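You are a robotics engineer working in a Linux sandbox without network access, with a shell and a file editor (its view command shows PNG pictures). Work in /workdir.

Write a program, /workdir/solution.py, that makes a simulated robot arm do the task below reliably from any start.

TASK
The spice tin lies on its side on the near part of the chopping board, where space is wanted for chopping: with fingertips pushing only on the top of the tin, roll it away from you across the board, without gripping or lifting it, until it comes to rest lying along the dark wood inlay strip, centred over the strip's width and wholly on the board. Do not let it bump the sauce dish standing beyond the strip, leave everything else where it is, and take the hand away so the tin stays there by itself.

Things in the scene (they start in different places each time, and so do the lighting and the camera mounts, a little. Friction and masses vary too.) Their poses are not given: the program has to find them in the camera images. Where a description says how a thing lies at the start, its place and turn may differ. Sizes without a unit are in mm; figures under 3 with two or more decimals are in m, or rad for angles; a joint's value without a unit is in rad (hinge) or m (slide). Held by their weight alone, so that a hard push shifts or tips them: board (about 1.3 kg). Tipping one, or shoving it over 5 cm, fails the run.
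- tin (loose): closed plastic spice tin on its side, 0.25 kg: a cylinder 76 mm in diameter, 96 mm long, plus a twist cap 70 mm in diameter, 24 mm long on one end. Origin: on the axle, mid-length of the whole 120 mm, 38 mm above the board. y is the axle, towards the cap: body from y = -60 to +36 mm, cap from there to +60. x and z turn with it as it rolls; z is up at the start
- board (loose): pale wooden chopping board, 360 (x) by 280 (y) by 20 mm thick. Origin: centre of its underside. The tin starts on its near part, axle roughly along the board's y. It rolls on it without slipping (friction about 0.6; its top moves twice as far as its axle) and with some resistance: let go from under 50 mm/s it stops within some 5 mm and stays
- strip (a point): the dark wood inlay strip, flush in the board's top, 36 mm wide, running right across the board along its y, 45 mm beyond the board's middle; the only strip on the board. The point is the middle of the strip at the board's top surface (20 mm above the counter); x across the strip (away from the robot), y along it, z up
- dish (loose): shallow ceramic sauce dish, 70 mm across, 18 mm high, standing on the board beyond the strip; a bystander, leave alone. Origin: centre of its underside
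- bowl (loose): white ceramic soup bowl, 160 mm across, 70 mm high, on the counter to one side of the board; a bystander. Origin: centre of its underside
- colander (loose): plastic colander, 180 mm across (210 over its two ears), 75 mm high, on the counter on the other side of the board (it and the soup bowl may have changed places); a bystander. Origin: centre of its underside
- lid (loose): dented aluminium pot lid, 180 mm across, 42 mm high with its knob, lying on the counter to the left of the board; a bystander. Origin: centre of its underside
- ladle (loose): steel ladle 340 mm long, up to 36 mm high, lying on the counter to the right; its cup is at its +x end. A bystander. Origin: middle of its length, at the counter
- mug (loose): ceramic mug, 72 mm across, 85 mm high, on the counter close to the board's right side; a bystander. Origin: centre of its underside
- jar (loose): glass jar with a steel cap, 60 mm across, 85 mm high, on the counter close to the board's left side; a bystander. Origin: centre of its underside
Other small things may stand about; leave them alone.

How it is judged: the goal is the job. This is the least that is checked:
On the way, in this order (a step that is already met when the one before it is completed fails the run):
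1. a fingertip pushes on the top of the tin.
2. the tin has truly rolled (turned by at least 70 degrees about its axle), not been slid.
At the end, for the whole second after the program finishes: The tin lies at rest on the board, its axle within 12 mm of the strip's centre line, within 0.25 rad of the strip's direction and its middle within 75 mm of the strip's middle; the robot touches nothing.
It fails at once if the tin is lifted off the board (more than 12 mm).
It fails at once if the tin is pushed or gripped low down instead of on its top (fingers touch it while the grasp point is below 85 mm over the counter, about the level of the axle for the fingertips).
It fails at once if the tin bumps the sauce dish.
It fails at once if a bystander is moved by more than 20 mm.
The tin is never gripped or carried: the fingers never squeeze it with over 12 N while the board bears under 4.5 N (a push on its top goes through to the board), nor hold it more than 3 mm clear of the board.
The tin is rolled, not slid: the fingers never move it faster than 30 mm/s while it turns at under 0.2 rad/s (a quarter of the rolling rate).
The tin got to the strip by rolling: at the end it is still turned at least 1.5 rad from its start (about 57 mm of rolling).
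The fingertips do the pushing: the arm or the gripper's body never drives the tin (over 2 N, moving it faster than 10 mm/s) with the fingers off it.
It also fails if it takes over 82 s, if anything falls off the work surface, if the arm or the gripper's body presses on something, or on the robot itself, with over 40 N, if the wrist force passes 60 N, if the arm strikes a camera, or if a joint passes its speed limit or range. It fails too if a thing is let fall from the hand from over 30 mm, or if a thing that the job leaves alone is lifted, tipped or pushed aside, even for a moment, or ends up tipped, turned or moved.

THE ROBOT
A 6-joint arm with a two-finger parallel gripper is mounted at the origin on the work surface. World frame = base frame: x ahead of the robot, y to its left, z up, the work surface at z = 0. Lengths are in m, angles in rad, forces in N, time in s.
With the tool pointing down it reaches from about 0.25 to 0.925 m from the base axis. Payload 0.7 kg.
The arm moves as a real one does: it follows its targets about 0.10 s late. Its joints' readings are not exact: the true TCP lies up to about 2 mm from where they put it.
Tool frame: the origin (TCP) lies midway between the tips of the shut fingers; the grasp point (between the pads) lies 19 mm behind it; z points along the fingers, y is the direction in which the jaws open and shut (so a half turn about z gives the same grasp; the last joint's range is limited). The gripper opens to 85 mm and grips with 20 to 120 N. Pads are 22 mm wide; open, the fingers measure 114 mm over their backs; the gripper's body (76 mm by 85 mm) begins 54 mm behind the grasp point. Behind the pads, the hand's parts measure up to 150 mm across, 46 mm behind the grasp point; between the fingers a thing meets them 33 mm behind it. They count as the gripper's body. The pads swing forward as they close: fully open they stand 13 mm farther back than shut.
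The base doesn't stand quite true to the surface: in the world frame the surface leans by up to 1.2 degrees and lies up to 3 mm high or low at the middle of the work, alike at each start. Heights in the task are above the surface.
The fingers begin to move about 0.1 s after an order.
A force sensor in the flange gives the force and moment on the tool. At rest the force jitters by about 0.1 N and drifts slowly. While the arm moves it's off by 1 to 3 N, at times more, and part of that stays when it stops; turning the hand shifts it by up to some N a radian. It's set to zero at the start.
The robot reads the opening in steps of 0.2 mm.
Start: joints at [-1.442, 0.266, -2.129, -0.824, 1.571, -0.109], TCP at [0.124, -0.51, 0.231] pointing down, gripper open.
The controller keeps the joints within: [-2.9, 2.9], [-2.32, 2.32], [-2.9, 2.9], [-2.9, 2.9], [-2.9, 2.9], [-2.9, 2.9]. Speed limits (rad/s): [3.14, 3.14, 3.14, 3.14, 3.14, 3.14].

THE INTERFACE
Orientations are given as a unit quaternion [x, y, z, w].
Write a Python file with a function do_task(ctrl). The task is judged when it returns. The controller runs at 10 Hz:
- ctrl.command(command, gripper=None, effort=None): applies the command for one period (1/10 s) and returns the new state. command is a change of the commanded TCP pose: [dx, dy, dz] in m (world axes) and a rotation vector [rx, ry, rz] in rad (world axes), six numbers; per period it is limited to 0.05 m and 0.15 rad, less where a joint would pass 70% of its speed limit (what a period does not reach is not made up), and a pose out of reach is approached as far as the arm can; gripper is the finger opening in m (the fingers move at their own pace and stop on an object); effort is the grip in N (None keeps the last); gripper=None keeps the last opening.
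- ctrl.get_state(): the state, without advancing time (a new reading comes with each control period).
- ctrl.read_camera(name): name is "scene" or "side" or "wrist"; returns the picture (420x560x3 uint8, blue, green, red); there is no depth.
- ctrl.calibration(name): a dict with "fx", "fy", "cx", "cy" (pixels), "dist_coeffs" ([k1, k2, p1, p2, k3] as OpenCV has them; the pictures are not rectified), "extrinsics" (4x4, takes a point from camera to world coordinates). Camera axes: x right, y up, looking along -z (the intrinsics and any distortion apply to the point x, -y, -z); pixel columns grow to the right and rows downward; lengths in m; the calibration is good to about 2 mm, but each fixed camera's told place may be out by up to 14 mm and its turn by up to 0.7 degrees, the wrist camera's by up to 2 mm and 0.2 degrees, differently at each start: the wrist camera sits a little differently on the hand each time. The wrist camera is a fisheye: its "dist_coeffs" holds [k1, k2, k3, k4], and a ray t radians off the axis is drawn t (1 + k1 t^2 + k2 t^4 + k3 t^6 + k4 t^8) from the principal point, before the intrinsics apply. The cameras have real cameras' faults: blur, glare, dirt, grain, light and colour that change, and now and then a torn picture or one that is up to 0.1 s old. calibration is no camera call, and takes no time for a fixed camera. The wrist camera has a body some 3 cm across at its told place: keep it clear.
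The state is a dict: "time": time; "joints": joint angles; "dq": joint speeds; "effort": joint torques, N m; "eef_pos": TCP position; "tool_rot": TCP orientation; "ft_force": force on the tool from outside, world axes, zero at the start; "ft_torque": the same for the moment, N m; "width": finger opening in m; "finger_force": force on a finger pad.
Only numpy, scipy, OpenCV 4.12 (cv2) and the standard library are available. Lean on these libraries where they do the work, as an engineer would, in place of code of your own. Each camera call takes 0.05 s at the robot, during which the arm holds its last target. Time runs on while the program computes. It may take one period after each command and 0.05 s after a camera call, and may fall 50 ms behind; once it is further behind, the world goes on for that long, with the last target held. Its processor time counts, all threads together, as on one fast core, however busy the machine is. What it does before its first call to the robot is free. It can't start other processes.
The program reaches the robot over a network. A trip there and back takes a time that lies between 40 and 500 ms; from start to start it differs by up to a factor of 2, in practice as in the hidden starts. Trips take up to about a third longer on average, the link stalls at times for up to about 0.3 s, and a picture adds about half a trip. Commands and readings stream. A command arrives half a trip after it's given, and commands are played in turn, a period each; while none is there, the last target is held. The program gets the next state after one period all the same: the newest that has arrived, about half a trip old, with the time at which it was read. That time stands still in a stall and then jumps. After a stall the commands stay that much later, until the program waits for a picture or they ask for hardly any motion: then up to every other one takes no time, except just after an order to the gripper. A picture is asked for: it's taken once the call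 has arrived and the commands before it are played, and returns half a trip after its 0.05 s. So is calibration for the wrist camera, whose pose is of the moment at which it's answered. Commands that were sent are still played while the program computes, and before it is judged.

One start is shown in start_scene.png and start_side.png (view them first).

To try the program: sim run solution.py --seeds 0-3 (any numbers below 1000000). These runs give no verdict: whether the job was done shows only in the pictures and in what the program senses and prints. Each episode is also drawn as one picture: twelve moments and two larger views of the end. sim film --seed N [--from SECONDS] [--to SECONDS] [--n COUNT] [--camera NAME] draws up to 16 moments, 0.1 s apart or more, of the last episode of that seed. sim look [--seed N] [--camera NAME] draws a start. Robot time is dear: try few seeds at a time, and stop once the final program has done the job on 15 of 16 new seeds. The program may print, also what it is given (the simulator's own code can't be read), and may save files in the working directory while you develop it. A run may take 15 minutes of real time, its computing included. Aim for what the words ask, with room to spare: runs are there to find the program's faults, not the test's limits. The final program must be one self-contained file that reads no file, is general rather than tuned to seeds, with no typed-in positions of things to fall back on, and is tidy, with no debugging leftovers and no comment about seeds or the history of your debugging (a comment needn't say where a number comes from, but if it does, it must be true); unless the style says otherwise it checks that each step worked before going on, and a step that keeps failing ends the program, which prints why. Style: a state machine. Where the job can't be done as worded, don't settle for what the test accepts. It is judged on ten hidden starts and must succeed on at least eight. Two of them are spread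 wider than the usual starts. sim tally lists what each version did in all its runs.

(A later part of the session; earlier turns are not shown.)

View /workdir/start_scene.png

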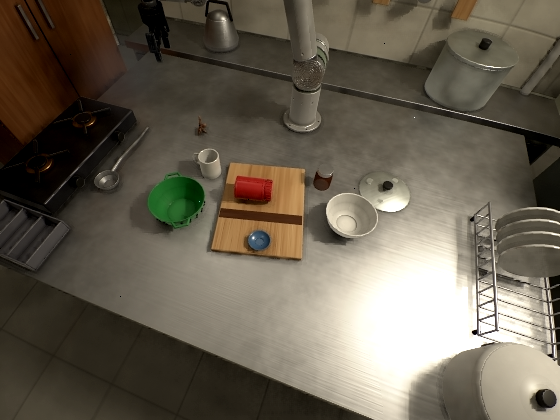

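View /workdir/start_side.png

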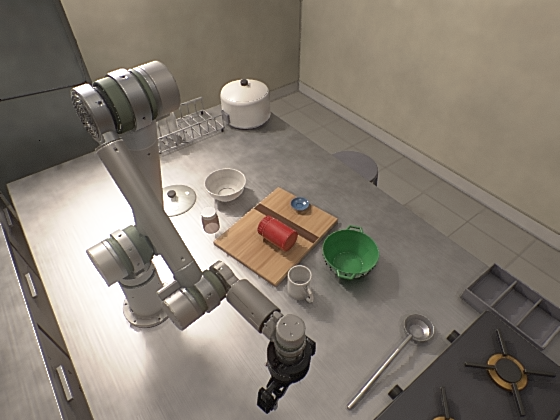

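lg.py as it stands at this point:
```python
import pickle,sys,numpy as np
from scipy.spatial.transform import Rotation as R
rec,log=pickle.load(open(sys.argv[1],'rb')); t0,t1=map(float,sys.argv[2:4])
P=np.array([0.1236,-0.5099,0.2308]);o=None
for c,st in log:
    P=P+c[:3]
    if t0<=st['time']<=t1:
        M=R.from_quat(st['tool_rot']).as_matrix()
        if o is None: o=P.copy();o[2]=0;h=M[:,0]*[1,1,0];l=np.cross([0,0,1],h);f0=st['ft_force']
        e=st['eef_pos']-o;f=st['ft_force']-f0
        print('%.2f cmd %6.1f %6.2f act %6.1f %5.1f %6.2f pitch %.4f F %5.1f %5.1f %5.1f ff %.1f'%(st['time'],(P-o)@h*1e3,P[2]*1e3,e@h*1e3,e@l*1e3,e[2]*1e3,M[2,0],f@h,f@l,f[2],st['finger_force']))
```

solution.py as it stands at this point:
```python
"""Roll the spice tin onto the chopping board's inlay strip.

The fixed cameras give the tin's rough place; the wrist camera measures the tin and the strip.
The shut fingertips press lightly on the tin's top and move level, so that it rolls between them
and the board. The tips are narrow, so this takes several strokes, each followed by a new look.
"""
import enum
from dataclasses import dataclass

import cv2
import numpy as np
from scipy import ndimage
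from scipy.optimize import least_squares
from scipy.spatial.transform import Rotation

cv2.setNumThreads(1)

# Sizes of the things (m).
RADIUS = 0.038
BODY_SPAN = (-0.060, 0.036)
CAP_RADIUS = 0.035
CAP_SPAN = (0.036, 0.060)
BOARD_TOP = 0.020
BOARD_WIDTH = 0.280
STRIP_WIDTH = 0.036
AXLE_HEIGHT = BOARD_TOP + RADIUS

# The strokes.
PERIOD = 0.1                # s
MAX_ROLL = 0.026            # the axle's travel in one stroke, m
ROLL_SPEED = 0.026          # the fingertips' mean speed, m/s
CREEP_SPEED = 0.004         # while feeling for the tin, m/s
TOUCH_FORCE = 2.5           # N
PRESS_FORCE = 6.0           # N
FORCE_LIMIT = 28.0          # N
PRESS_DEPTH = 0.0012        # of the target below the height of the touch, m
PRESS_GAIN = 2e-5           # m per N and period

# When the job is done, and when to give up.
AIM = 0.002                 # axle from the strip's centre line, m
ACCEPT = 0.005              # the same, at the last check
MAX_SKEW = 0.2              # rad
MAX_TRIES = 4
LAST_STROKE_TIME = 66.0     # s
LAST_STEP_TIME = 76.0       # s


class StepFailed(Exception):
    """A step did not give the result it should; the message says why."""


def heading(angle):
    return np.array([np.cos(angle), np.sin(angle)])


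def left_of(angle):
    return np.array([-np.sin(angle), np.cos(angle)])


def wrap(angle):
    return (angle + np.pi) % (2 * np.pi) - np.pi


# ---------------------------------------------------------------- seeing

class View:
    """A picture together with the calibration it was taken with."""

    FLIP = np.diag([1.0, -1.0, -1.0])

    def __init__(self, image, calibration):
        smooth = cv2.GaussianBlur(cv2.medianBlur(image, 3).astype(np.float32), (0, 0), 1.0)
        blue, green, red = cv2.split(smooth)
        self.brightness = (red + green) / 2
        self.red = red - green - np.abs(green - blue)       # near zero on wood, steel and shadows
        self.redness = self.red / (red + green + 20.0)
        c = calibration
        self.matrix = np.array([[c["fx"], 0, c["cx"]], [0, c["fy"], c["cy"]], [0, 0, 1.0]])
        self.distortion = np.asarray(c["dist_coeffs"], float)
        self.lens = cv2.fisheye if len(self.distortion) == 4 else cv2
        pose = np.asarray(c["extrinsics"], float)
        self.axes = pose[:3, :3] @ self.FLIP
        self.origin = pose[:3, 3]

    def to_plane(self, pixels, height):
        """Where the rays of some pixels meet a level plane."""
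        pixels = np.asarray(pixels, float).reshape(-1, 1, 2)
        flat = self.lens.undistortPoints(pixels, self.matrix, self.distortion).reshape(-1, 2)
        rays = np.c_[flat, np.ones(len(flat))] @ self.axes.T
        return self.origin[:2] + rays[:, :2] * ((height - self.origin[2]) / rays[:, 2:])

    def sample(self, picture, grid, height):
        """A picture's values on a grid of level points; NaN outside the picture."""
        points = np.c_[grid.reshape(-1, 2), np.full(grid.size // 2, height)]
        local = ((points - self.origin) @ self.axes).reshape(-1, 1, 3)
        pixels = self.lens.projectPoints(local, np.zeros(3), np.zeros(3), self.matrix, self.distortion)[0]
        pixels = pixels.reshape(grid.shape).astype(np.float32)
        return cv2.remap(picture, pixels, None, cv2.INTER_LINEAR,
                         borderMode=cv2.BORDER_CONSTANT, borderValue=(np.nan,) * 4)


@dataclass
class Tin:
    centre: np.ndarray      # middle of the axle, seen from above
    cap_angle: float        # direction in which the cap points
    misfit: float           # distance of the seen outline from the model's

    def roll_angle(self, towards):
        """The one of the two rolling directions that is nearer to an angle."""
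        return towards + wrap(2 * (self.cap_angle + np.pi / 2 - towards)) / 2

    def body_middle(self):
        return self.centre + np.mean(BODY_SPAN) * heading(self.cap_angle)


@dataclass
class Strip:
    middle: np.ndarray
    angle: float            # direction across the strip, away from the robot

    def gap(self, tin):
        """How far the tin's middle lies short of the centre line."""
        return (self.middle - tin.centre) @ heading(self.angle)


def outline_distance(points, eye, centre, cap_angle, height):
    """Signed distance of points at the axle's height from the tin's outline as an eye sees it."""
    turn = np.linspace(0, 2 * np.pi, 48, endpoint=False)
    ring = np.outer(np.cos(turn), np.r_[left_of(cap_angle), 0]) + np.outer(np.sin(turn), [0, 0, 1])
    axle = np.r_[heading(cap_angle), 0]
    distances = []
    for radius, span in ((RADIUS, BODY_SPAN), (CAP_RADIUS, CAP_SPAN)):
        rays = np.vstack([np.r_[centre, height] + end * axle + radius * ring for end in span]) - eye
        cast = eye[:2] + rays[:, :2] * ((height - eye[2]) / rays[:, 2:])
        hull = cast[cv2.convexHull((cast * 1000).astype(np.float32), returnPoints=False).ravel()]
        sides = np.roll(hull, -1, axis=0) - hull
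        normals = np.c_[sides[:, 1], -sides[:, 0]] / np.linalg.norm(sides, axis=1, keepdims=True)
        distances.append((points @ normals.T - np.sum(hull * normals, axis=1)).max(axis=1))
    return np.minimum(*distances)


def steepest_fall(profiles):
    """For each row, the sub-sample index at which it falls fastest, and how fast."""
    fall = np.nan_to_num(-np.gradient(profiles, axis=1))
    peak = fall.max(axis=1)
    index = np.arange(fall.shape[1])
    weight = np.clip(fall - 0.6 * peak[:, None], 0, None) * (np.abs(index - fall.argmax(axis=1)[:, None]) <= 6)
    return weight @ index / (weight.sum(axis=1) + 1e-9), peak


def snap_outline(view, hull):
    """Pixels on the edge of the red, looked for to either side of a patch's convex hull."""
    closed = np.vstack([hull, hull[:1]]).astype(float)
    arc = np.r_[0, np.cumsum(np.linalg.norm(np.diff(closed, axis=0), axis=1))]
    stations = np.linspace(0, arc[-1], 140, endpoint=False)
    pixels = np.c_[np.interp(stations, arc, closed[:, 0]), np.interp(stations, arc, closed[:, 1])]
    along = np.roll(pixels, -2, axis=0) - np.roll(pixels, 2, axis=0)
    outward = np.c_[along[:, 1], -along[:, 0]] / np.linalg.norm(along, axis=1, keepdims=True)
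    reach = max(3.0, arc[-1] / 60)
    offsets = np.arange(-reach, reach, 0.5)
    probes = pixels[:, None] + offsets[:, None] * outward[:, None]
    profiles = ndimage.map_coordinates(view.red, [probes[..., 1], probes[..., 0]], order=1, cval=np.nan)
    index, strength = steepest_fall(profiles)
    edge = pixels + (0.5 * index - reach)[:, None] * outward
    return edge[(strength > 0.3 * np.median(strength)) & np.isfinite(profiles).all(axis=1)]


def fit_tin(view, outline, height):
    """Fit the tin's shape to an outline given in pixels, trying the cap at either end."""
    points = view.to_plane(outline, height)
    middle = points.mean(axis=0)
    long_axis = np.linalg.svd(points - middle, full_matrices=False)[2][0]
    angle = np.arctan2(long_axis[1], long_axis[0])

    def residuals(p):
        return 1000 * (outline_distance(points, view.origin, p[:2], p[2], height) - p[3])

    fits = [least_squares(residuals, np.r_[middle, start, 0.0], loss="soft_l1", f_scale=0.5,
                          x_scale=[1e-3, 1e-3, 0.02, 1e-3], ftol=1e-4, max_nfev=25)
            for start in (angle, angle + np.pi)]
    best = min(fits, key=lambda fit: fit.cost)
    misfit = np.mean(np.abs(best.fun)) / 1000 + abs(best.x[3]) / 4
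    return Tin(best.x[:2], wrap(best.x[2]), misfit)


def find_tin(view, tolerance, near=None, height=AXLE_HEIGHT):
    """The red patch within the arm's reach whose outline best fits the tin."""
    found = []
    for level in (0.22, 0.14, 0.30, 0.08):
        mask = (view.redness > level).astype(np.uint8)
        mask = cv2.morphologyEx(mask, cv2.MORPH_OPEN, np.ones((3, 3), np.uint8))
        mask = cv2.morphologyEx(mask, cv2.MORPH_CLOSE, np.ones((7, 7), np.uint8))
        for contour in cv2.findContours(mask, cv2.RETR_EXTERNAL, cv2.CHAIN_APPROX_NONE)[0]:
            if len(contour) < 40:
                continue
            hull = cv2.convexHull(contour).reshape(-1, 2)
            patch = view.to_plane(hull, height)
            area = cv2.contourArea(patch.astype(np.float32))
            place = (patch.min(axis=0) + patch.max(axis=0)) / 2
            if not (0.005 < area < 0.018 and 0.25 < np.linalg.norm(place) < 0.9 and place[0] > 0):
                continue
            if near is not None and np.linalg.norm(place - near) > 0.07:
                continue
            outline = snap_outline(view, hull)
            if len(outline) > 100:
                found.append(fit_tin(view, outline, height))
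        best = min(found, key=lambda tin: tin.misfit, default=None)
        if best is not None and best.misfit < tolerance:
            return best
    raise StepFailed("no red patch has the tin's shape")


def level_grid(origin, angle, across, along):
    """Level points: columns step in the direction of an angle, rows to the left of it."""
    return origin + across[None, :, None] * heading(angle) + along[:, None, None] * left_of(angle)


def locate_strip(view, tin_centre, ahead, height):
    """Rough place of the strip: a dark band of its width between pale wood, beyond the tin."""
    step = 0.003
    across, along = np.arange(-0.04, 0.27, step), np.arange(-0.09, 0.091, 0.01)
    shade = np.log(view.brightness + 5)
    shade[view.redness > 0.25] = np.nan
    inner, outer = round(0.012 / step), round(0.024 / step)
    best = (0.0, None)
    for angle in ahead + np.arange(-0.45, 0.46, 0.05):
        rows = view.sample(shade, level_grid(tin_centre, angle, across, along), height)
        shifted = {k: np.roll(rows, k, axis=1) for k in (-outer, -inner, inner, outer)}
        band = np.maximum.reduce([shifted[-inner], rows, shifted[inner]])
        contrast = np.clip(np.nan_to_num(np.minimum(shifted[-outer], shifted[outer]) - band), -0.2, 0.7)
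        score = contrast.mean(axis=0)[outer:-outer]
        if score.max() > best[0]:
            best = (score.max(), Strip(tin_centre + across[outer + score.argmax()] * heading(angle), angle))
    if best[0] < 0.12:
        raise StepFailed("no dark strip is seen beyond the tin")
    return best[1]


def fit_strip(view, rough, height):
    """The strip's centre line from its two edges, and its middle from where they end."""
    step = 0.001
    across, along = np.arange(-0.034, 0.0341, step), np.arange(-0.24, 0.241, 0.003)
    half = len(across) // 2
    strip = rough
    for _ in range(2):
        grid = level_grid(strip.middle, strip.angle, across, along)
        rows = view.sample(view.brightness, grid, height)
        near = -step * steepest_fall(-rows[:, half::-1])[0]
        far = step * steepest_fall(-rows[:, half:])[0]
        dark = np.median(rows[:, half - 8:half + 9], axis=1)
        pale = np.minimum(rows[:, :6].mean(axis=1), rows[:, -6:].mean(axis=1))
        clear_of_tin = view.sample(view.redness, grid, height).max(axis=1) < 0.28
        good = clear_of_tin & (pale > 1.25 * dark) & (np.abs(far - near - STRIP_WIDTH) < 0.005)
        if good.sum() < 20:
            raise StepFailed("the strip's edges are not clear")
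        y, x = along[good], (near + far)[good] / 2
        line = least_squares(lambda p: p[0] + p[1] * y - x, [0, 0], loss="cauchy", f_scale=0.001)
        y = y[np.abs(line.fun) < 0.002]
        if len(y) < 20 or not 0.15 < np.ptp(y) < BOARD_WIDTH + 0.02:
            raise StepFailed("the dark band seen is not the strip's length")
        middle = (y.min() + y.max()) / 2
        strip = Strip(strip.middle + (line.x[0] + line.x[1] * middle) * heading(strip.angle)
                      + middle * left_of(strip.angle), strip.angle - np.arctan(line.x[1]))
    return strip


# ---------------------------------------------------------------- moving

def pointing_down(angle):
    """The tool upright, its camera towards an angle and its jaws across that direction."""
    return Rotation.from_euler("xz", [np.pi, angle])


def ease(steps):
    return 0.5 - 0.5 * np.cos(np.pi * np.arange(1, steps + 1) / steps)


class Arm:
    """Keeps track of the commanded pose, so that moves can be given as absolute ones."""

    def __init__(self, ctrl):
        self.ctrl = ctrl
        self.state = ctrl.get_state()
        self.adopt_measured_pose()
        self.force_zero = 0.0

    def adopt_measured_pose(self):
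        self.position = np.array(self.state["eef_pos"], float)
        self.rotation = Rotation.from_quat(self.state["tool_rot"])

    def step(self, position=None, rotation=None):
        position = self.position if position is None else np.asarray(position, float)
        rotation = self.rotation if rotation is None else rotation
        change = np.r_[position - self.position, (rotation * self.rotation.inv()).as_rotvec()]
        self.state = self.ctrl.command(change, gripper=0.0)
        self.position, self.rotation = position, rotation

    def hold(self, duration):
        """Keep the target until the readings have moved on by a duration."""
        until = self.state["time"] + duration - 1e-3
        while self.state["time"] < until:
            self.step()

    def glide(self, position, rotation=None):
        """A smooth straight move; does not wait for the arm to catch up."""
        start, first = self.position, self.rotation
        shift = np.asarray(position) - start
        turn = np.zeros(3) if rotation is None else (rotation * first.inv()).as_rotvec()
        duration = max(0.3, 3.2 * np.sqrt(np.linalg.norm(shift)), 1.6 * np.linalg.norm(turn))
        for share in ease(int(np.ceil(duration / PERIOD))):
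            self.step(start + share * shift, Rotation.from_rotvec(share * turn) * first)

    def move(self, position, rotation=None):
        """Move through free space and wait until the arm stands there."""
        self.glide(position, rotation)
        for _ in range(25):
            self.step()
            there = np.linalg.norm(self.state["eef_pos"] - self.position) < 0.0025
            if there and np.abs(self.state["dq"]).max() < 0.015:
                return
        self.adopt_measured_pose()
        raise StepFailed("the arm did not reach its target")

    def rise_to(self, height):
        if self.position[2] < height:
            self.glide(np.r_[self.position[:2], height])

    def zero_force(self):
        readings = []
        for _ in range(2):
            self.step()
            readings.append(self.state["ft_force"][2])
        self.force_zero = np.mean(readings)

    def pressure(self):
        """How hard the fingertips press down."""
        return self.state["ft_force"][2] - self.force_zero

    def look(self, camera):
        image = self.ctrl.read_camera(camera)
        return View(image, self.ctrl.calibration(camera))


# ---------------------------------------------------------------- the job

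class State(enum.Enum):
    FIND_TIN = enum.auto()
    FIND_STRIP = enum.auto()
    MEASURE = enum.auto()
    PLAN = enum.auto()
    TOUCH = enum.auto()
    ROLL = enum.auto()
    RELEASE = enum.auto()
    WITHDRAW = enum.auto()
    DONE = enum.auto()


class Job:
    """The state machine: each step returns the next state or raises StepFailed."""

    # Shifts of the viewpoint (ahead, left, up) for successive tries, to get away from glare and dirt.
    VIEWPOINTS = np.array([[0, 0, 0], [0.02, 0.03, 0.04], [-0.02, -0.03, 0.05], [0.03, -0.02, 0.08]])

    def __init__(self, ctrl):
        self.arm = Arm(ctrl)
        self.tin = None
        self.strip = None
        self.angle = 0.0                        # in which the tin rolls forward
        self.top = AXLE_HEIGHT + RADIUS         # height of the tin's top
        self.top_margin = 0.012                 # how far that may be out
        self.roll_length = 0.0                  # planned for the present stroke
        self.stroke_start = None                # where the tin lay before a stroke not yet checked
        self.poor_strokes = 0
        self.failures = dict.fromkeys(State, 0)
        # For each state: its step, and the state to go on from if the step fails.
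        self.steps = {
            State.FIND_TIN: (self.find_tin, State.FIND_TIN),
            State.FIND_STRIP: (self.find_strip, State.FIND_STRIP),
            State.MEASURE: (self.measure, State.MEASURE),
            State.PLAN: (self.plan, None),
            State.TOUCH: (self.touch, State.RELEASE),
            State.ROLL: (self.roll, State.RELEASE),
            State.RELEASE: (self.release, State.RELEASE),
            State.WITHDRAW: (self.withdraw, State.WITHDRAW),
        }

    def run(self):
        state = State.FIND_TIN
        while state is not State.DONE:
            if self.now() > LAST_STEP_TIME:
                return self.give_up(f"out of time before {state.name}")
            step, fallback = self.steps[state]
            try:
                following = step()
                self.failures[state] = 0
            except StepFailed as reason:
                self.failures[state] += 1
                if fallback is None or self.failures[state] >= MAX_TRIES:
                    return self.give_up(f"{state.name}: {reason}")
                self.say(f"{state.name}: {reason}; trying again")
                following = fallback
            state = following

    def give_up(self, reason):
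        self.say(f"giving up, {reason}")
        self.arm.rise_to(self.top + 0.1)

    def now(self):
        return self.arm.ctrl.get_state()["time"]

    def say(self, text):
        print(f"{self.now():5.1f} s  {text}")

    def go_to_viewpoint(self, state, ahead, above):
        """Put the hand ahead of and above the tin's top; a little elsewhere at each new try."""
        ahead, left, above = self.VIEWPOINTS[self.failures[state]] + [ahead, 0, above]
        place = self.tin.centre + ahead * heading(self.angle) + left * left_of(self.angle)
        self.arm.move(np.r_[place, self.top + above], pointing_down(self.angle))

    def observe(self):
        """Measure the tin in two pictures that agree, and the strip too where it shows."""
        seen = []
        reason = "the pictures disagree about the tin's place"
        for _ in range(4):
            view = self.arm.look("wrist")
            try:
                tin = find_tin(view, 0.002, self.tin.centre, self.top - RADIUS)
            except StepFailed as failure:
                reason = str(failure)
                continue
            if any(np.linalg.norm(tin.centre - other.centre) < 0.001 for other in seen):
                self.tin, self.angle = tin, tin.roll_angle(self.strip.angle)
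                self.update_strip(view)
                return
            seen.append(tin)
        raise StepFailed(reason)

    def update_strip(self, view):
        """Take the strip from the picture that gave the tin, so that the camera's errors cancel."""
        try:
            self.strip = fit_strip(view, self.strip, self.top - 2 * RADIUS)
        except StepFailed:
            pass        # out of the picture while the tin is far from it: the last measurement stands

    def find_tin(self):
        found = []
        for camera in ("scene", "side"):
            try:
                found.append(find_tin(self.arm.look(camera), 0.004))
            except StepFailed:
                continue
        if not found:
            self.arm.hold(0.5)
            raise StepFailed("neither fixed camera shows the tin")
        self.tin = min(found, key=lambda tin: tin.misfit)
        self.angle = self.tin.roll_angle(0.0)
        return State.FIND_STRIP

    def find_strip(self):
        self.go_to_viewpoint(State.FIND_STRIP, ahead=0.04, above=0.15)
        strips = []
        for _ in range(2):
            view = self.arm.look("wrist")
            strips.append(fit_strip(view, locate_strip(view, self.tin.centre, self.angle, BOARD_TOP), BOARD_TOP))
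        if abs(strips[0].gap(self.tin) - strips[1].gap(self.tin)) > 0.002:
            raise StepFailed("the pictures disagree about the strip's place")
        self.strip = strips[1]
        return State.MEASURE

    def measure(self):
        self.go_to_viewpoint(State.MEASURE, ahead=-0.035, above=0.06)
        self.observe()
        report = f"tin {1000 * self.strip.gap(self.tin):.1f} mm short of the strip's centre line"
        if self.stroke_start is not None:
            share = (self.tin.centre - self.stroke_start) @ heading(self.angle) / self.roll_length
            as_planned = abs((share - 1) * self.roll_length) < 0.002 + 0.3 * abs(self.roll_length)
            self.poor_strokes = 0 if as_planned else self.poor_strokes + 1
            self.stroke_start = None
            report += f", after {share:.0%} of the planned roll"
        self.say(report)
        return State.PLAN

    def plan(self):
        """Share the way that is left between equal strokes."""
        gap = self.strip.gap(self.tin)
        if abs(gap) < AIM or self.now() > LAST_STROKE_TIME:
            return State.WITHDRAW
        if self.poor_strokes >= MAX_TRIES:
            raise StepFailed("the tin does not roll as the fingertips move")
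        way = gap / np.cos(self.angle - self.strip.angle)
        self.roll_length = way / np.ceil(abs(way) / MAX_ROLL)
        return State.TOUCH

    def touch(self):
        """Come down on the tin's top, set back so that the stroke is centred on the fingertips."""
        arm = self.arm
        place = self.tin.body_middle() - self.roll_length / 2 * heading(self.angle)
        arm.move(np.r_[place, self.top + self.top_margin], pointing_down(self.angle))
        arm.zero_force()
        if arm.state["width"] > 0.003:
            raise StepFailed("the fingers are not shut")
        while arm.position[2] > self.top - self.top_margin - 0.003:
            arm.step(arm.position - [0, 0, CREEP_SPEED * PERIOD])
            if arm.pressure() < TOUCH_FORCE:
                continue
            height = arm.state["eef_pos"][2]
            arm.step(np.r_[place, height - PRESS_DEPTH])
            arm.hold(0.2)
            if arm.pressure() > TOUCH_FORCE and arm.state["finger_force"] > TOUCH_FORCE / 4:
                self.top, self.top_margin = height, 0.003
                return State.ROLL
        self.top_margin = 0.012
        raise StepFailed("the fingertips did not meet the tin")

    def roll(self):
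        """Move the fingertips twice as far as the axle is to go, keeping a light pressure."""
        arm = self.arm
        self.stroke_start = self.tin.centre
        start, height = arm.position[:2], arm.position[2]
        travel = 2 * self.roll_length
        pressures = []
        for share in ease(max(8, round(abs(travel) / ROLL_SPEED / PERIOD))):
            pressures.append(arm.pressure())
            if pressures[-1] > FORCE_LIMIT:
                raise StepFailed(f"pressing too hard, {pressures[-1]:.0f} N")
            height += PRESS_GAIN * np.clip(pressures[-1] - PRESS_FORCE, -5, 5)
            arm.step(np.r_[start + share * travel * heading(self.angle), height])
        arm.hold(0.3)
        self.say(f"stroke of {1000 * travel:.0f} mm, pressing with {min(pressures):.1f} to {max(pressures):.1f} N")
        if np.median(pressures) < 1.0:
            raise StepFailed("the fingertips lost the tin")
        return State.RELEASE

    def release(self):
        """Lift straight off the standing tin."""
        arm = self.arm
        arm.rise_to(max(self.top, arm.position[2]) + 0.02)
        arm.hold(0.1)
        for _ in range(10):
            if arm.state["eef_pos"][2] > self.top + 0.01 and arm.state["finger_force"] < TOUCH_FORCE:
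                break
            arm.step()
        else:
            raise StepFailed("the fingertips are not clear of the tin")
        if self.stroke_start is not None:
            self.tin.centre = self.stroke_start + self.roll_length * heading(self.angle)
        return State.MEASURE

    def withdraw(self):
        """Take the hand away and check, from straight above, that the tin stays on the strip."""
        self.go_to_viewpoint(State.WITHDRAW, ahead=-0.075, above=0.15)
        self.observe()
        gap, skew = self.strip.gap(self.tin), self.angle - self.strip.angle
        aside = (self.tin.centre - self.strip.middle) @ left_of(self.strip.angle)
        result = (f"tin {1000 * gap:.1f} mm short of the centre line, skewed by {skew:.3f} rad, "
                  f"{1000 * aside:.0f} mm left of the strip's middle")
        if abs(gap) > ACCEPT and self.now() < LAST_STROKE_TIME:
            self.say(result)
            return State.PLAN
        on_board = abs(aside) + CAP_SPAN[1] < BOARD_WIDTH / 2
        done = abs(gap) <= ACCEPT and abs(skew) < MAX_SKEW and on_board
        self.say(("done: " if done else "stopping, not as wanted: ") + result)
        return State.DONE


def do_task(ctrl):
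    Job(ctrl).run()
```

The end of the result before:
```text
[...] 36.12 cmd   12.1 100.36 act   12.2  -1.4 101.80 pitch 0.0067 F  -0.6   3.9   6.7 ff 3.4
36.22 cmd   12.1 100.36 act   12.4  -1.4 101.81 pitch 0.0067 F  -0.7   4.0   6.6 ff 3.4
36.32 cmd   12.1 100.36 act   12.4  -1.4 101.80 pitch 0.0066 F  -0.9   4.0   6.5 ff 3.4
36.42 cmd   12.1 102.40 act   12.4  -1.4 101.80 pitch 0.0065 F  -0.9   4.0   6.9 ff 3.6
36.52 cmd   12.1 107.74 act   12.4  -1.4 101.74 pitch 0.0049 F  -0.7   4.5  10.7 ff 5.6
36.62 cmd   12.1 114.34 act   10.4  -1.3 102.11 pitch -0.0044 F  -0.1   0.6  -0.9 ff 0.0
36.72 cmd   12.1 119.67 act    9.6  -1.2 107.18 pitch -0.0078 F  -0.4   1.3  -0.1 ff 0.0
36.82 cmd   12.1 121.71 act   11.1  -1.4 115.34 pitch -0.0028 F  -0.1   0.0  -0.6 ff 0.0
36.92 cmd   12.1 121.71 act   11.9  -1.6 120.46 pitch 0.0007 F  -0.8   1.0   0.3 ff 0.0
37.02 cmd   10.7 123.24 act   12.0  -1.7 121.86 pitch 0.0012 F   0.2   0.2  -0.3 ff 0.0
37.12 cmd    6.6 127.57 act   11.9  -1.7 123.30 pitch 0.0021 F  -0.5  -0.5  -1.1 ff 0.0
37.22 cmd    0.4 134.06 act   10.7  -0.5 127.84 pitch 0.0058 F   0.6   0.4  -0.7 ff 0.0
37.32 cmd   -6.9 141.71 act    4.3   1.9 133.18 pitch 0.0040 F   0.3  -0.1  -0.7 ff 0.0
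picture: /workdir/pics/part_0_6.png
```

```bash
cd /workdir; python3 -c "
import pickle,numpy as np
np.set_printoptions(precision=1,suppress=True,linewidth=150)
rec,log=pickle.load(open('data/r3_9180.pkl','rb'));q0=None
for c,st in log:
  if 33.6<st['time']<37.1:
    if q0 is None:q0=st['joints'];print(q0*1e3,st['eef_pos']*1e3)
    print('%.2f'%st['time'],(st['joints']-q0)*1e3,st['effort'])
"
```

View /workdir/pics/part_0_6.png

```text
[ -266.3   605.  -2113.6 -1148.8  1570.8  -125.3] [565.5 -95.  104.6]
33.62 [0. 0. 0. 0. 0. 0.] [ -6.1 -16.2  10.7  -3.5   0.5  -0.5]
33.72 [ 0.  0. -0. -0.  0. -0.] [ -6.1 -16.7  10.8  -3.6   0.5  -0.5]
33.82 [-0.  0.  0. -0.  0. -0.] [ -6.1 -16.3  10.7  -3.6   0.5  -0.5]
33.92 [-0.  -0.  -0.  -0.8  0.  -0. ] [ -6.  -13.9  10.5  -3.5   0.5  -0.5]
34.02 [-0.   0.1  0.  -1.9 -0.  -0. ] [ -6.  -12.6  10.2  -3.5   0.5  -0.5]
34.12 [-0.   1.4  0.  -2.9 -0.  -0. ] [ -6.  -13.6   9.8  -3.5   0.5  -0.5]
34.22 [ 0.   2.7  0.  -4.1  0.  -0. ] [ -6.  -13.7   9.4  -3.6   0.5  -0.5]
34.32 [-0.   3.9  0.  -5.2 -0.  -0. ] [ -6.  -13.6   8.8  -3.6   0.5  -0.5]
34.42 [-0.   4.9  0.  -6.3  0.  -0. ] [ -6.  -13.6   8.1  -3.5   0.5  -0.5]
34.52 [-0.   5.8  0.  -7.4  0.  -0.1] [ -6.  -13.6   7.3  -3.5   0.5  -0.6]
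34.62 [-0.   6.8 -0.  -8.5  0.  -0. ] [ -5.9 -13.6   6.5  -3.5   0.5  -0.5]
34.72 [-0.   7.7  0.  -9.7  0.  -0. ] [ -5.9 -13.5   5.6  -3.5   0.5  -0.5]
34.82 [  0.    8.3   0.1 -11.6   0.1  -0. ] [ -5.9 -12.3   4.6  -3.1   0.5  -0.5]
34.92 [  0.    8.9   0.1 -13.2   0.2  -0. ] [ -5.9 -11.1   3.5  -2.7   0.4  -0.5]
35.02 [  0.    9.4   0.1 -14.7   0.3  -0. ] [ -5.9 -11.3   2.9  -2.3   0.4  -0.5]
35.12 [  0.    9.4   0.1 -14.7   0.3  -0. ] [ -5.9 -15.9   3.3  -1.7   0.4  -0.5]
35.22 [  0.    9.4   0.1 -14.7   0.3  -0. ] [ -5.9 -15.7   3.3  -1.5   0.4  -0.5]
35.32 [  0.    9.4   0.1 -14.7   0.3  -0. ] [ -5.8 -15.2   3.7  -1.4   0.4  -0.5]
35.42 [  0.    9.4   0.1 -14.7   0.3  -0. ] [ -5.5 -13.3   5.8  -1.    0.4  -0.5]
35.52 [  0.    9.4   0.3 -14.5   0.3  -0.1] [-4.9 -9.3  9.7 -0.4  0.4 -0.4]
35.62 [  0.   10.6   4.4 -10.9   0.8  -0. ] [ -4.1 -10.    9.4  -0.6   0.2  -0.2]
35.72 [ 0.1 12.8 10.9 -6.8  1.7 -0. ] [ -3.2 -10.3   9.2  -0.5  -0.1  -0.1]
35.82 [ 0.  15.2 17.9 -2.5  1.8 -0.1] [ -2.4 -10.5   9.1  -0.5  -0.1   0.1]
35.92 [ 0.  17.5 24.2  1.5  1.8 -0. ] [ -1.8 -10.6   8.9  -0.5  -0.1   0.3]
36.02 [ 0.  19.1 28.8  4.3  1.8 -0. ] [ -1.5 -10.8   8.7  -0.5  -0.2   0.4]
36.12 [ 0.1 20.  31.2  5.8  1.8 -0. ] [ -1.4 -10.7   8.8  -0.5  -0.1   0.5]
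36.22 [ 0.  20.1 31.8  6.2  1.8 -0. ] [ -1.4 -10.5   8.9  -0.5  -0.1   0.5]
36.32 [ 0.  20.1 31.8  6.2  1.8 -0.1] [ -1.5 -10.5   9.   -0.5  -0.1   0.5]
36.42 [ 0.  20.1 31.9  6.4  1.8 -0. ] [ -1.5 -13.8   9.   -0.3  -0.1   0.5]
36.52 [ 0.1 20.1 33.2  9.3  1.9 -0.1] [ -1.5 -29.9   8.    0.3  -0.1   0.5]
36.62 [-0.  15.7 34.  23.9  1.6 -0. ] [ -1.2 -38.3  11.3  -1.5  -0.2   0.6]
36.72 [ 0.   3.  36.5 42.6  1.5  0.9] [  0.6 -35.8  11.6  -1.5  -0.4   0.5]
36.82 [ -0.  -12.8  41.5  58.2   1.2   1.5] [  2.4 -30.1  10.8  -1.5  -0.4   0.5]
36.92 [ -0.  -22.6  44.3  67.3   0.7   1.8] [  4.1 -29.1  10.9  -1.4  -0.5   0.5]
37.02 [  0.  -25.5  45.   70.4   0.5   2.1] [  6.2 -33.3  10.6  -1.4  -0.5   0.5]
```

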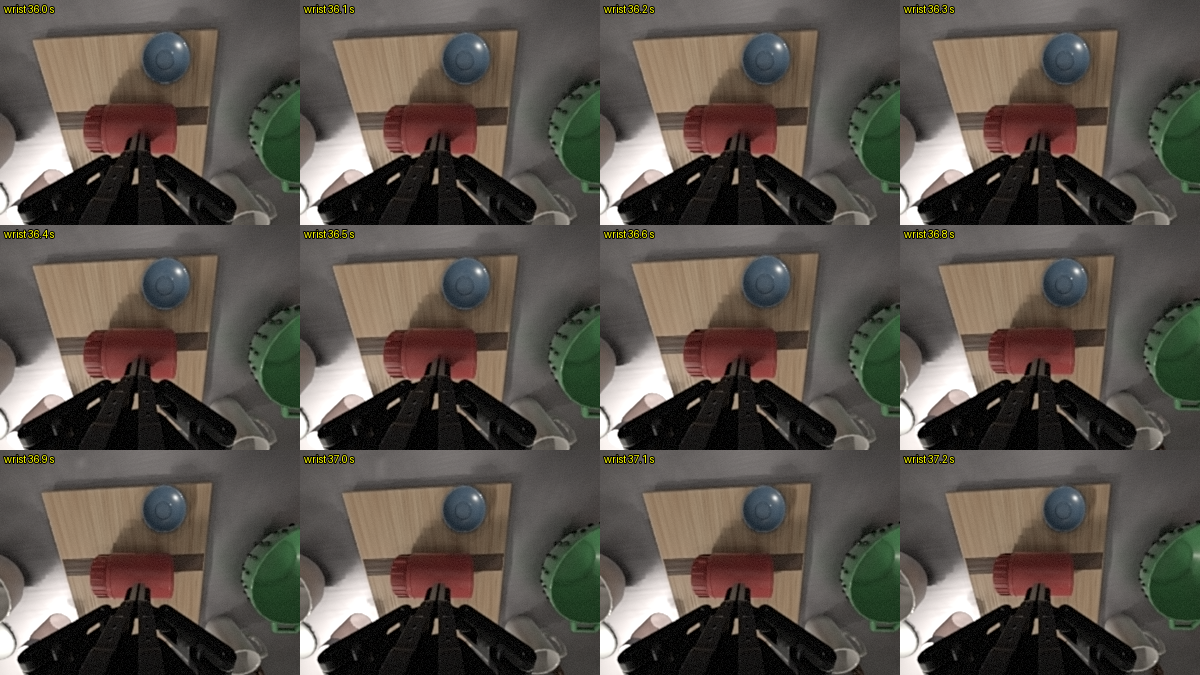

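```bash
cd /workdir; python3 -c "
import pickle,numpy as np
np.set_printoptions(precision=4,suppress=True,linewidth=150)
log=pickle.load(open('data/r3_9180.pkl','rb'))[1]+pickle.load(open('data/r4_9179.pkl','rb'))[1]
q=np.array([s['joints'] for c,s in log]);p=np.array([s['eef_pos'] for c,s in log])
r=p[:,0]*np.cos(q[:,0])+p[:,1]*np.sin(q[:,0]); w=r+1j*p[:,2]
a=q[:,1];b=a-q[:,2];c=b+q[:,3]
A=np.c_[np.ones(len(a)),np.exp(-1j*a),np.exp(-1j*b),np.exp(-1j*c)]
x=np.linalg.lstsq(A,w,rcond=None)[0];print(x,np.abs(A@x-w).max(),c.min(),c.max())
"
```

```text
[-0.    +0.2548j -0.    +0.4607j  0.    +0.3438j  0.2158+0.1672j] 4.5128021224866413e-07 1.5634493448244997 1.5846015964244649
```

```bash
cd /workdir; python3 - <<'E'
s=open('solution.py').read()
s=s.replace('''# The strokes.
''','''# The arm's shoulder joint, on the base axis (m).
SHOULDER = np.array([0.0, 0.0, 0.255])

# The strokes.
''')
s=s.replace('''    def zero_force(self):''','''    def swing_up(self, lift, steps):
        """Raise the hand by turning the shoulder joint alone.

        In a straight lift the shoulder sticks at first while the wrist already turns,
        which sweeps the fingertips backward.
        """
        lever, first = self.position - SHOULDER, self.rotation
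        axis = np.r_[left_of(self.state["joints"][0]), 0.0]
        for angle in np.linspace(0, lift / np.linalg.norm(lever[:2]), steps + 1)[1:]:
            swing = Rotation.from_rotvec(-angle * axis)
            self.step(SHOULDER + swing.apply(lever), swing * first)

    def zero_force(self):''')
s=s.replace('''        """Lift straight off the standing tin."""
        arm = self.arm
        arm.rise_to(max(self.top, arm.position[2]) + 0.02)
        arm.hold(0.1)
        for _ in range(10):
            if arm.state["eef_pos"][2] > self.top + 0.01 and arm.state["finger_force"] < TOUCH_FORCE:
''','''        """Lift off the standing tin without flicking it."""
        arm = self.arm
        arm.swing_up(0.008, steps=6)
        arm.rise_to(self.top + 0.022)
        for _ in range(10):
            if arm.state["eef_pos"][2] > self.top + 0.005 and arm.state["finger_force"] < TOUCH_FORCE:
''')
open('solution.py','w').write(s)
E
cat solution.py wrap.txt > dev.py; sim run dev.py --seeds 5-6
```

```text
seed 5: ran (52.98 s, 0.55 s of it while the program computed)
  peaks (forces smoothed over 0.04 s; joint_speed as a share of its limit): {'wrist_N': 11.17, 'joint_speed': 0.3}
  printed:
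      5.6 s  tin 131.4 mm short of the strip's centre line
     11.6 s  stroke of 44 mm, pressing with 5.2 to 10.9 N
     14.0 s  tin 110.0 mm short of the strip's centre line, after 98% of the planned roll
     18.8 s  stroke of 44 mm, pressing with 4.9 to 6.6 N
     21.2 s  tin 88.7 mm short of the strip's centre line, after 97% of the planned roll
     26.0 s  stroke of 45 mm, pressing with 4.6 to 7.6 N
     28.3 s  tin 67.3 mm short of the strip's centre line, after 98% of the planned roll
     33.1 s  stroke of 45 mm, pressing with 4.7 to 7.0 N
     35.5 s  tin 45.4 mm short of the strip's centre line, after 97% of the planned roll
     40.4 s  stroke of 46 mm, pressing with 5.6 to 7.9 N
     42.7 s  tin 23.7 mm short of the strip's centre line, after 96% of the planned roll
     47.5 s  stroke of 48 mm, pressing with 4.5 to 8.8 N
     49.9 s  tin 1.8 mm short of the strip's centre line, after 93% of the planned roll
     51.6 s  done: tin 2.1 mm short of the centre line, skewed by -0.098 rad, -19 mm left of the strip's middle
    data/r6_14002.pkl
seed 6: ran (30.84 s, 0.14 s of it while the program computed)
  peaks (forces smoothed over 0.04 s; joint_speed as a share of its limit): {'wrist_N': 11.09, 'joint_speed': 0.27}
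  printed:
      5.1 s  tin 67.8 mm short of the strip's centre line
     10.9 s  stroke of 45 mm, pressing with 6.0 to 10.8 N
     13.4 s  tin 44.8 mm short of the strip's centre line, after 101% of the planned roll
     18.1 s  stroke of 45 mm, pressing with 4.5 to 7.6 N
     20.5 s  tin 23.2 mm short of the strip's centre line, after 96% of the planned roll
     25.4 s  stroke of 46 mm, pressing with 5.0 to 8.4 N
     27.8 s  tin 0.7 mm short of the strip's centre line, after 98% of the planned roll
     29.4 s  done: tin 1.0 mm short of the centre line, skewed by -0.038 rad, -3 mm left of the strip's middle
    data/r5_14001.pkl
seed 5 drawn, picture: /workdir/pics/film_7_5.png
seed 6 drawn, picture: /workdir/pics/film_7_6.png
2 run
```

View /workdir/pics/film_7_5.png

```bash
cd /workdir; python3 lg.py data/r6_14002.pkl 43.5 49; cat > t3.py <<'E'
import pickle,sys
from solution import *
for f in sys.argv[1:]:
  rec,log=pickle.load(open(f,'rb')); ims=[]
  for n,im,c,st in rec[2:]:
    v=View(im,c)
    try:
      T=find_tin(v,0.004);print(n,'%.1f'%st['time'],T.centre.round(4),'%.3f %.2f'%(T.cap_angle,T.misfit*1e3),end=' | ')
      S=fit_strip(v,locate_strip(v,T.centre,T.roll_angle(0),.02),.02); print(S.middle.round(4),'%.3f gap %.1f'%(S.angle,1e3*S.gap(T)))
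    except StepFailed as e: print(n,e)
  w=[r[1] for r in rec if r[0]=='wrist']
  cv2.imwrite(f.replace('.pkl','.png'),np.vstack([np.hstack([w[0],w[2]]),np.hstack([w[-3],w[-1]])]))
E
python3 t3.py data/r6_14002.pkl data/r5_14001.pkl
```

View /workdir/data/r6_14002.png

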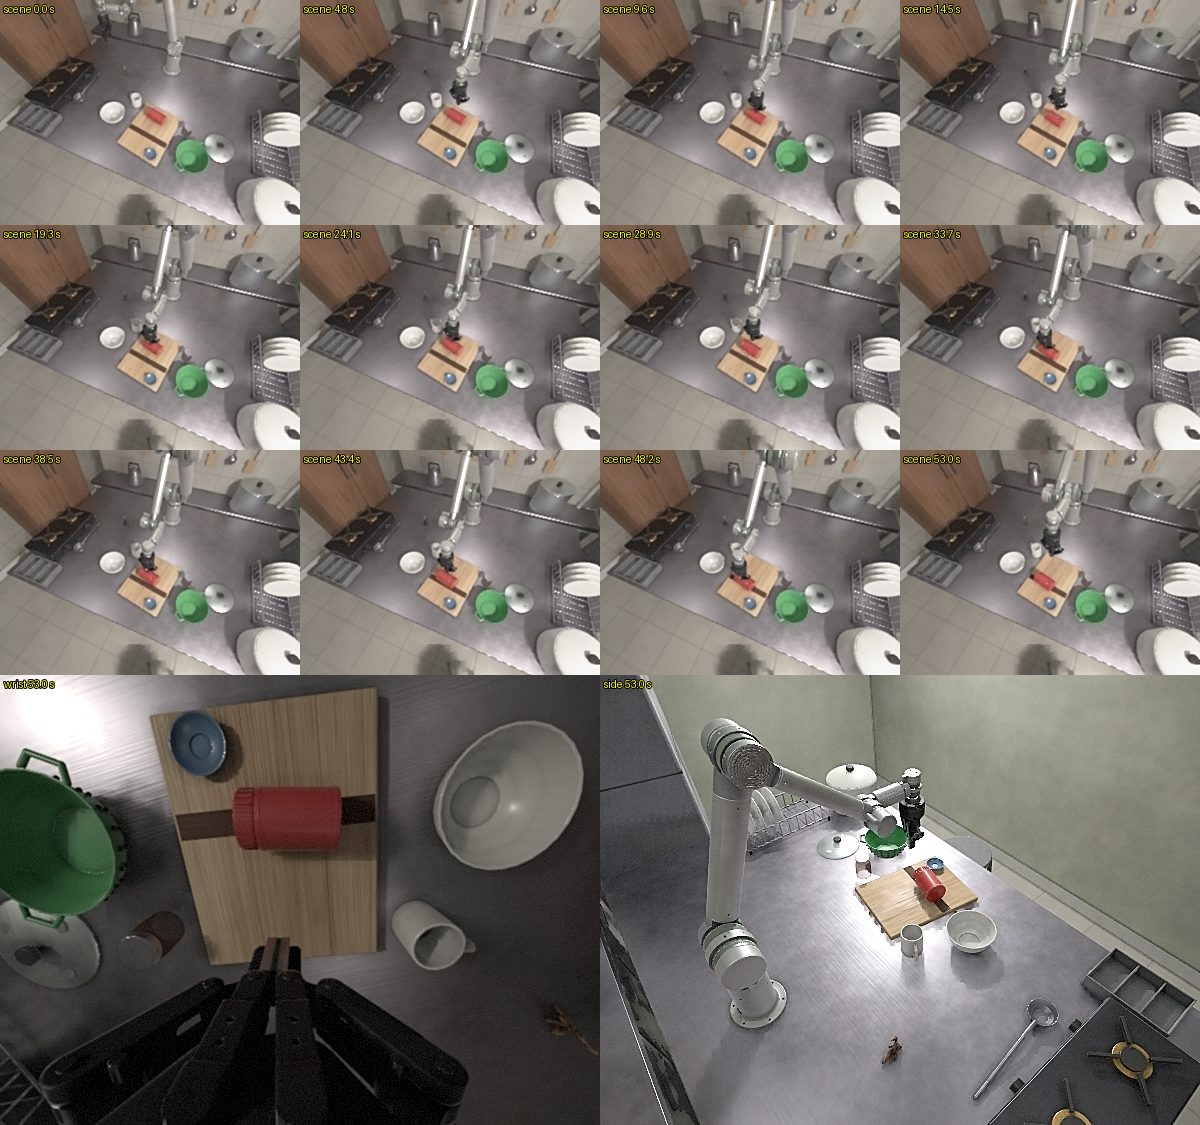

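```text
43.53 cmd    0.0 103.45 act   -2.7   0.7 107.06 pitch -0.0019 F   0.0   0.0   0.0 ff 0.0
43.63 cmd    0.0 103.45 act   -0.9  -0.2 103.69 pitch -0.0013 F   0.5  -0.2  -0.3 ff 0.0
43.73 cmd    0.0 103.45 act   -0.2  -0.4 103.48 pitch 0.0002 F   0.4  -0.3  -0.1 ff 0.0
43.83 cmd    0.0 103.45 act    0.0  -0.3 103.63 pitch 0.0008 F   0.1   0.0  -0.0 ff 0.0
43.93 cmd    0.0 103.45 act    0.0  -0.3 103.65 pitch 0.0008 F   0.1  -0.4   0.4 ff 0.0
44.03 cmd    0.0 103.05 act    0.1  -0.3 103.65 pitch 0.0009 F  -0.2   0.0   0.1 ff 0.0
44.13 cmd    0.0 102.65 act    0.2  -0.3 103.76 pitch 0.0015 F   0.5  -0.1  -0.1 ff 0.0
44.23 cmd    0.0 102.25 act    0.4  -0.3 103.92 pitch 0.0024 F   0.4  -0.4   0.2 ff 0.0
44.33 cmd    0.0 101.85 act    0.5  -0.3 103.78 pitch 0.0030 F   0.5  -0.5   0.8 ff 0.0
44.43 cmd    0.0 101.45 act    0.5  -0.3 103.10 pitch 0.0025 F   0.6  -0.0   0.2 ff 0.0
44.53 cmd    0.0 101.05 act    0.6  -0.3 102.53 pitch 0.0024 F   0.4  -0.3   0.3 ff 0.0
44.63 cmd    0.0 100.65 act    0.6  -0.2 102.07 pitch 0.0024 F   0.3   0.4   0.3 ff 0.0
44.73 cmd    0.0 100.25 act    0.7  -0.2 101.69 pitch 0.0025 F   0.6   0.2  -0.0 ff 0.0
44.83 cmd    0.0  99.85 act    0.8  -0.2 101.34 pitch 0.0026 F   0.7  -0.0   0.1 ff 0.0
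44.93 cmd    0.0  99.45 act    0.8  -0.2 100.97 pitch 0.0027 F   0.3   0.5  -0.2 ff 0.0
45.03 cmd    0.0  99.05 act    1.1  -0.2 100.79 pitch 0.0035 F   0.2  -0.2   1.1 ff 0.7
45.13 cmd    0.0  98.65 act    1.3  -0.1 100.73 pitch 0.0044 F   0.3  -0.4   3.3 ff 1.5
45.23 cmd    0.0  99.54 act    1.5  -0.1 100.69 pitch 0.0052 F   0.1  -0.8   5.0 ff 2.3
45.33 cmd    0.0  99.54 act    1.5  -0.1 100.68 pitch 0.0052 F  -0.1  -0.7   5.0 ff 2.3
45.43 cmd    0.0  99.54 act    1.5  -0.1 100.68 pitch 0.0052 F  -0.2  -0.5   4.7 ff 2.3
45.53 cmd    0.4  99.51 act    1.5  -0.1 100.67 pitch 0.0052 F  -0.2  -0.5   5.0 ff 2.3
45.63 cmd    1.4  99.49 act    1.4  -0.1 100.65 pitch 0.0048 F  -0.2  -1.0   6.5 ff 3.2
45.73 cmd    3.2  99.49 act    1.3  -0.1 100.58 pitch 0.0043 F   0.2  -0.7   9.0 ff 4.4
45.83 cmd    5.6  99.55 act    1.8  -0.2 100.62 pitch 0.0032 F  -0.0   1.1   8.6 ff 4.1
45.93 cmd    8.5  99.60 act    3.8  -0.2 100.69 pitch 0.0031 F  -0.7   0.9   8.3 ff 4.0
46.03 cmd   11.9  99.64 act    6.5  -0.2 100.74 pitch 0.0032 F  -0.4   0.1   8.1 ff 4.0
46.13 cmd   15.6  99.68 act    9.8  -0.2 100.79 pitch 0.0032 F  -0.4   0.3   8.1 ff 4.0
46.23 cmd   19.6  99.72 act   13.4  -0.2 100.86 pitch 0.0032 F   0.4   1.3   8.5 ff 4.0
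46.33 cmd   23.8  99.77 act   17.3  -0.2 100.89 pitch 0.0032 F   0.8   0.7   7.8 ff 4.0
46.43 cmd   27.9  99.80 act   21.3  -0.2 100.93 pitch 0.0032 F   0.7   1.0   8.0 ff 4.0
46.53 cmd   31.9  99.84 act   25.5  -0.1 100.99 pitch 0.0032 F  -0.2   1.2   8.4 ff 4.0
46.63 cmd   35.6  99.88 act   29.5  -0.1 101.02 pitch 0.0032 F  -0.4   1.1   7.9 ff 4.0
46.73 cmd   39.0  99.92 act   33.4  -0.1 101.02 pitch 0.0031 F  -0.0   1.1   7.0 ff 3.9
46.83 cmd   42.0  99.93 act   36.8  -0.1 100.99 pitch 0.0030 F   0.4   1.7   8.3 ff 3.7
46.93 cmd   44.3  99.98 act   39.9  -0.1 100.93 pitch 0.0028 F   1.3   1.9   7.4 ff 3.5
47.03 cmd   46.1 100.00 act   42.4  -0.1 100.81 pitch 0.0025 F   0.5   0.4   6.5 ff 3.3
47.13 cmd   47.2 100.01 act   44.3  -0.1 100.72 pitch 0.0022 F   0.5   1.9   6.1 ff 3.2
47.23 cmd   47.5 100.01 act   45.5  -0.1 100.63 pitch 0.0020 F   0.5   1.8   5.9 ff 3.1
47.33 cmd   47.5 100.01 act   46.2  -0.1 100.59 pitch 0.0019 F   0.5   1.9   6.3 ff 3.1
47.43 cmd   47.5 100.01 act   46.3  -0.1 100.58 pitch 0.0018 F   0.4   2.3   6.0 ff 3.0
47.53 cmd   47.5 100.01 act   46.3  -0.1 100.57 pitch 0.0018 F   0.6   2.2   6.0 ff 3.0
47.63 cmd   47.8 101.34 act   46.3  -0.1 100.58 pitch 0.0018 F   0.5   2.0   5.9 ff 3.0
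47.73 cmd   48.1 102.67 act   46.3  -0.1 100.57 pitch 0.0018 F   0.5   2.1   5.8 ff 3.0
47.83 cmd   48.4 104.00 act   46.3  -0.1 100.57 pitch 0.0018 F   0.5   1.9   6.0 ff 3.0
47.93 cmd   48.7 105.33 act   46.3  -0.1 100.57 pitch 0.0018 F   0.4   2.3   6.0 ff 3.0
48.03 cmd   49.0 106.66 act   46.3  -0.1 100.58 pitch 0.0018 F   0.5   2.0   6.0 ff 3.0
48.13 cmd   49.2 107.99 act   46.1  -0.1 100.78 pitch 0.0010 F   0.5   2.0   2.1 ff 1.1
48.23 cmd   49.2 110.15 act   45.9  -0.2 101.90 pitch 0.0009 F   0.6   0.1   0.2 ff 0.0
48.33 cmd   49.2 115.36 act   46.8  -0.3 105.51 pitch 0.0044 F   0.7  -0.3   0.3 ff 0.0
48.43 cmd   49.2 120.58 act   48.0  -0.4 111.41 pitch 0.0077 F  -0.3  -0.2  -0.4 ff 0.0
48.53 cmd   49.2 122.74 act   48.8  -0.3 118.14 pitch 0.0109 F  -0.6  -0.1  -0.1 ff 0.0
48.63 cmd   47.8 123.88 act   49.3  -0.2 122.56 pitch 0.0131 F  -0.0   0.3   0.1 ff 0.0
48.73 cmd   43.6 127.18 act   49.3  -0.2 124.76 pitch 0.0142 F   0.4   0.4  -0.8 ff 0.0
48.83 cmd   37.1 132.24 act   48.2  -0.4 128.50 pitch 0.0169 F   0.8   0.1   0.7 ff 0.0
48.93 cmd   29.2 138.44 act   42.0  -1.0 132.13 pitch 0.0133 F   0.5  -1.3  -0.6 ff 0.0
wrist 3.5 [0.5525 0.0495] 1.307 0.91 | [0.6839 0.0338] -0.165 gap 132.2
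wrist 3.8 [0.5523 0.0494] 1.306 0.94 | [0.6838 0.0337] -0.165 gap 132.2
wrist 5.4 [0.553 0.049] 1.309 0.71 | wrist no dark strip is seen beyond the tin
wrist 5.6 [0.5531 0.049 ] 1.308 0.67 | wrist no dark strip is seen beyond the tin
wrist 13.8 [0.5732 0.0435] 1.307 0.80 | wrist the strip's edges are not clear
wrist 14.0 [0.5732 0.0435] 1.308 0.82 | wrist the strip's edges are not clear
wrist 21.0 [0.5938 0.0382] 1.308 0.76 | wrist the dark band seen is not the strip's length
wrist 21.2 [0.5938 0.0382] 1.308 0.77 | wrist the dark band seen is not the strip's length
wrist 28.2 [0.6148 0.0327] 1.307 0.64 | [0.6843 0.0334] -0.164 gap 68.4
wrist 28.3 [0.6149 0.0327] 1.306 0.64 | [0.6843 0.0334] -0.164 gap 68.4
wrist 35.3 [0.636  0.0272] 1.310 0.52 | [0.6842 0.0346] -0.165 gap 46.3
wrist 35.5 [0.636  0.0272] 1.311 0.54 | [0.6842 0.0346] -0.165 gap 46.3
wrist 42.5 [0.6572 0.0218] 1.309 0.64 | wrist no dark strip is seen beyond the tin
wrist 42.7 [0.6572 0.0217] 1.310 0.66 | wrist no dark strip is seen beyond the tin
wrist 49.8 [0.6783 0.0161] 1.310 0.94 | wrist no dark strip is seen beyond the tin
wrist 49.9 [0.6783 0.0161] 1.310 0.93 | wrist no dark strip is seen beyond the tin
wrist 51.4 [0.6784 0.0161] 1.307 1.11 | wrist no dark strip is seen beyond the tin
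wrist 51.6 [0.6783 0.0162] 1.310 1.06 | wrist no dark strip is seen beyond the tin
scene 51.7 [0.6775 0.0091] 1.313 1.16 | scene no dark strip is seen beyond the tin
wrist 3.2 [ 0.5092 -0.0607] 1.448 0.55 | [ 0.5756 -0.078 ] -0.097 gap 67.8
wrist 3.4 [ 0.5093 -0.0607] 1.447 0.55 | [ 0.5754 -0.0795] -0.097 gap 67.6
wrist 5.0 [ 0.5109 -0.0615] 1.437 0.55 | [ 0.5773 -0.079 ] -0.095 gap 67.8
wrist 5.1 [ 0.511  -0.0612] 1.439 0.48 | [ 0.5773 -0.0802] -0.094 gap 67.8
wrist 13.2 [ 0.5324 -0.0665] 1.442 0.69 | wrist no dark strip is seen beyond the tin
wrist 13.3 [ 0.5325 -0.0665] 1.441 0.61 | wrist no dark strip is seen beyond the tin
wrist 20.3 [ 0.5532 -0.0728] 1.430 0.92 | wrist no dark strip is seen beyond the tin
wrist 20.5 [ 0.5532 -0.0728] 1.433 0.89 | wrist no dark strip is seen beyond the tin
wrist 27.7 [ 0.5748 -0.0799] 1.435 0.81 | wrist no dark strip is seen beyond the tin
wrist 27.8 [ 0.5751 -0.0798] 1.434 0.80 | wrist no dark strip is seen beyond the tin
wrist 29.3 [ 0.5758 -0.0798] 1.433 0.79 | wrist no dark strip is seen beyond the tin
wrist 29.4 [ 0.5756 -0.0796] 1.439 0.74 | wrist no dark strip is seen beyond the tin
scene 29.5 [ 0.581  -0.0802] 1.445 1.08 | scene the strip's edges are not clear
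```

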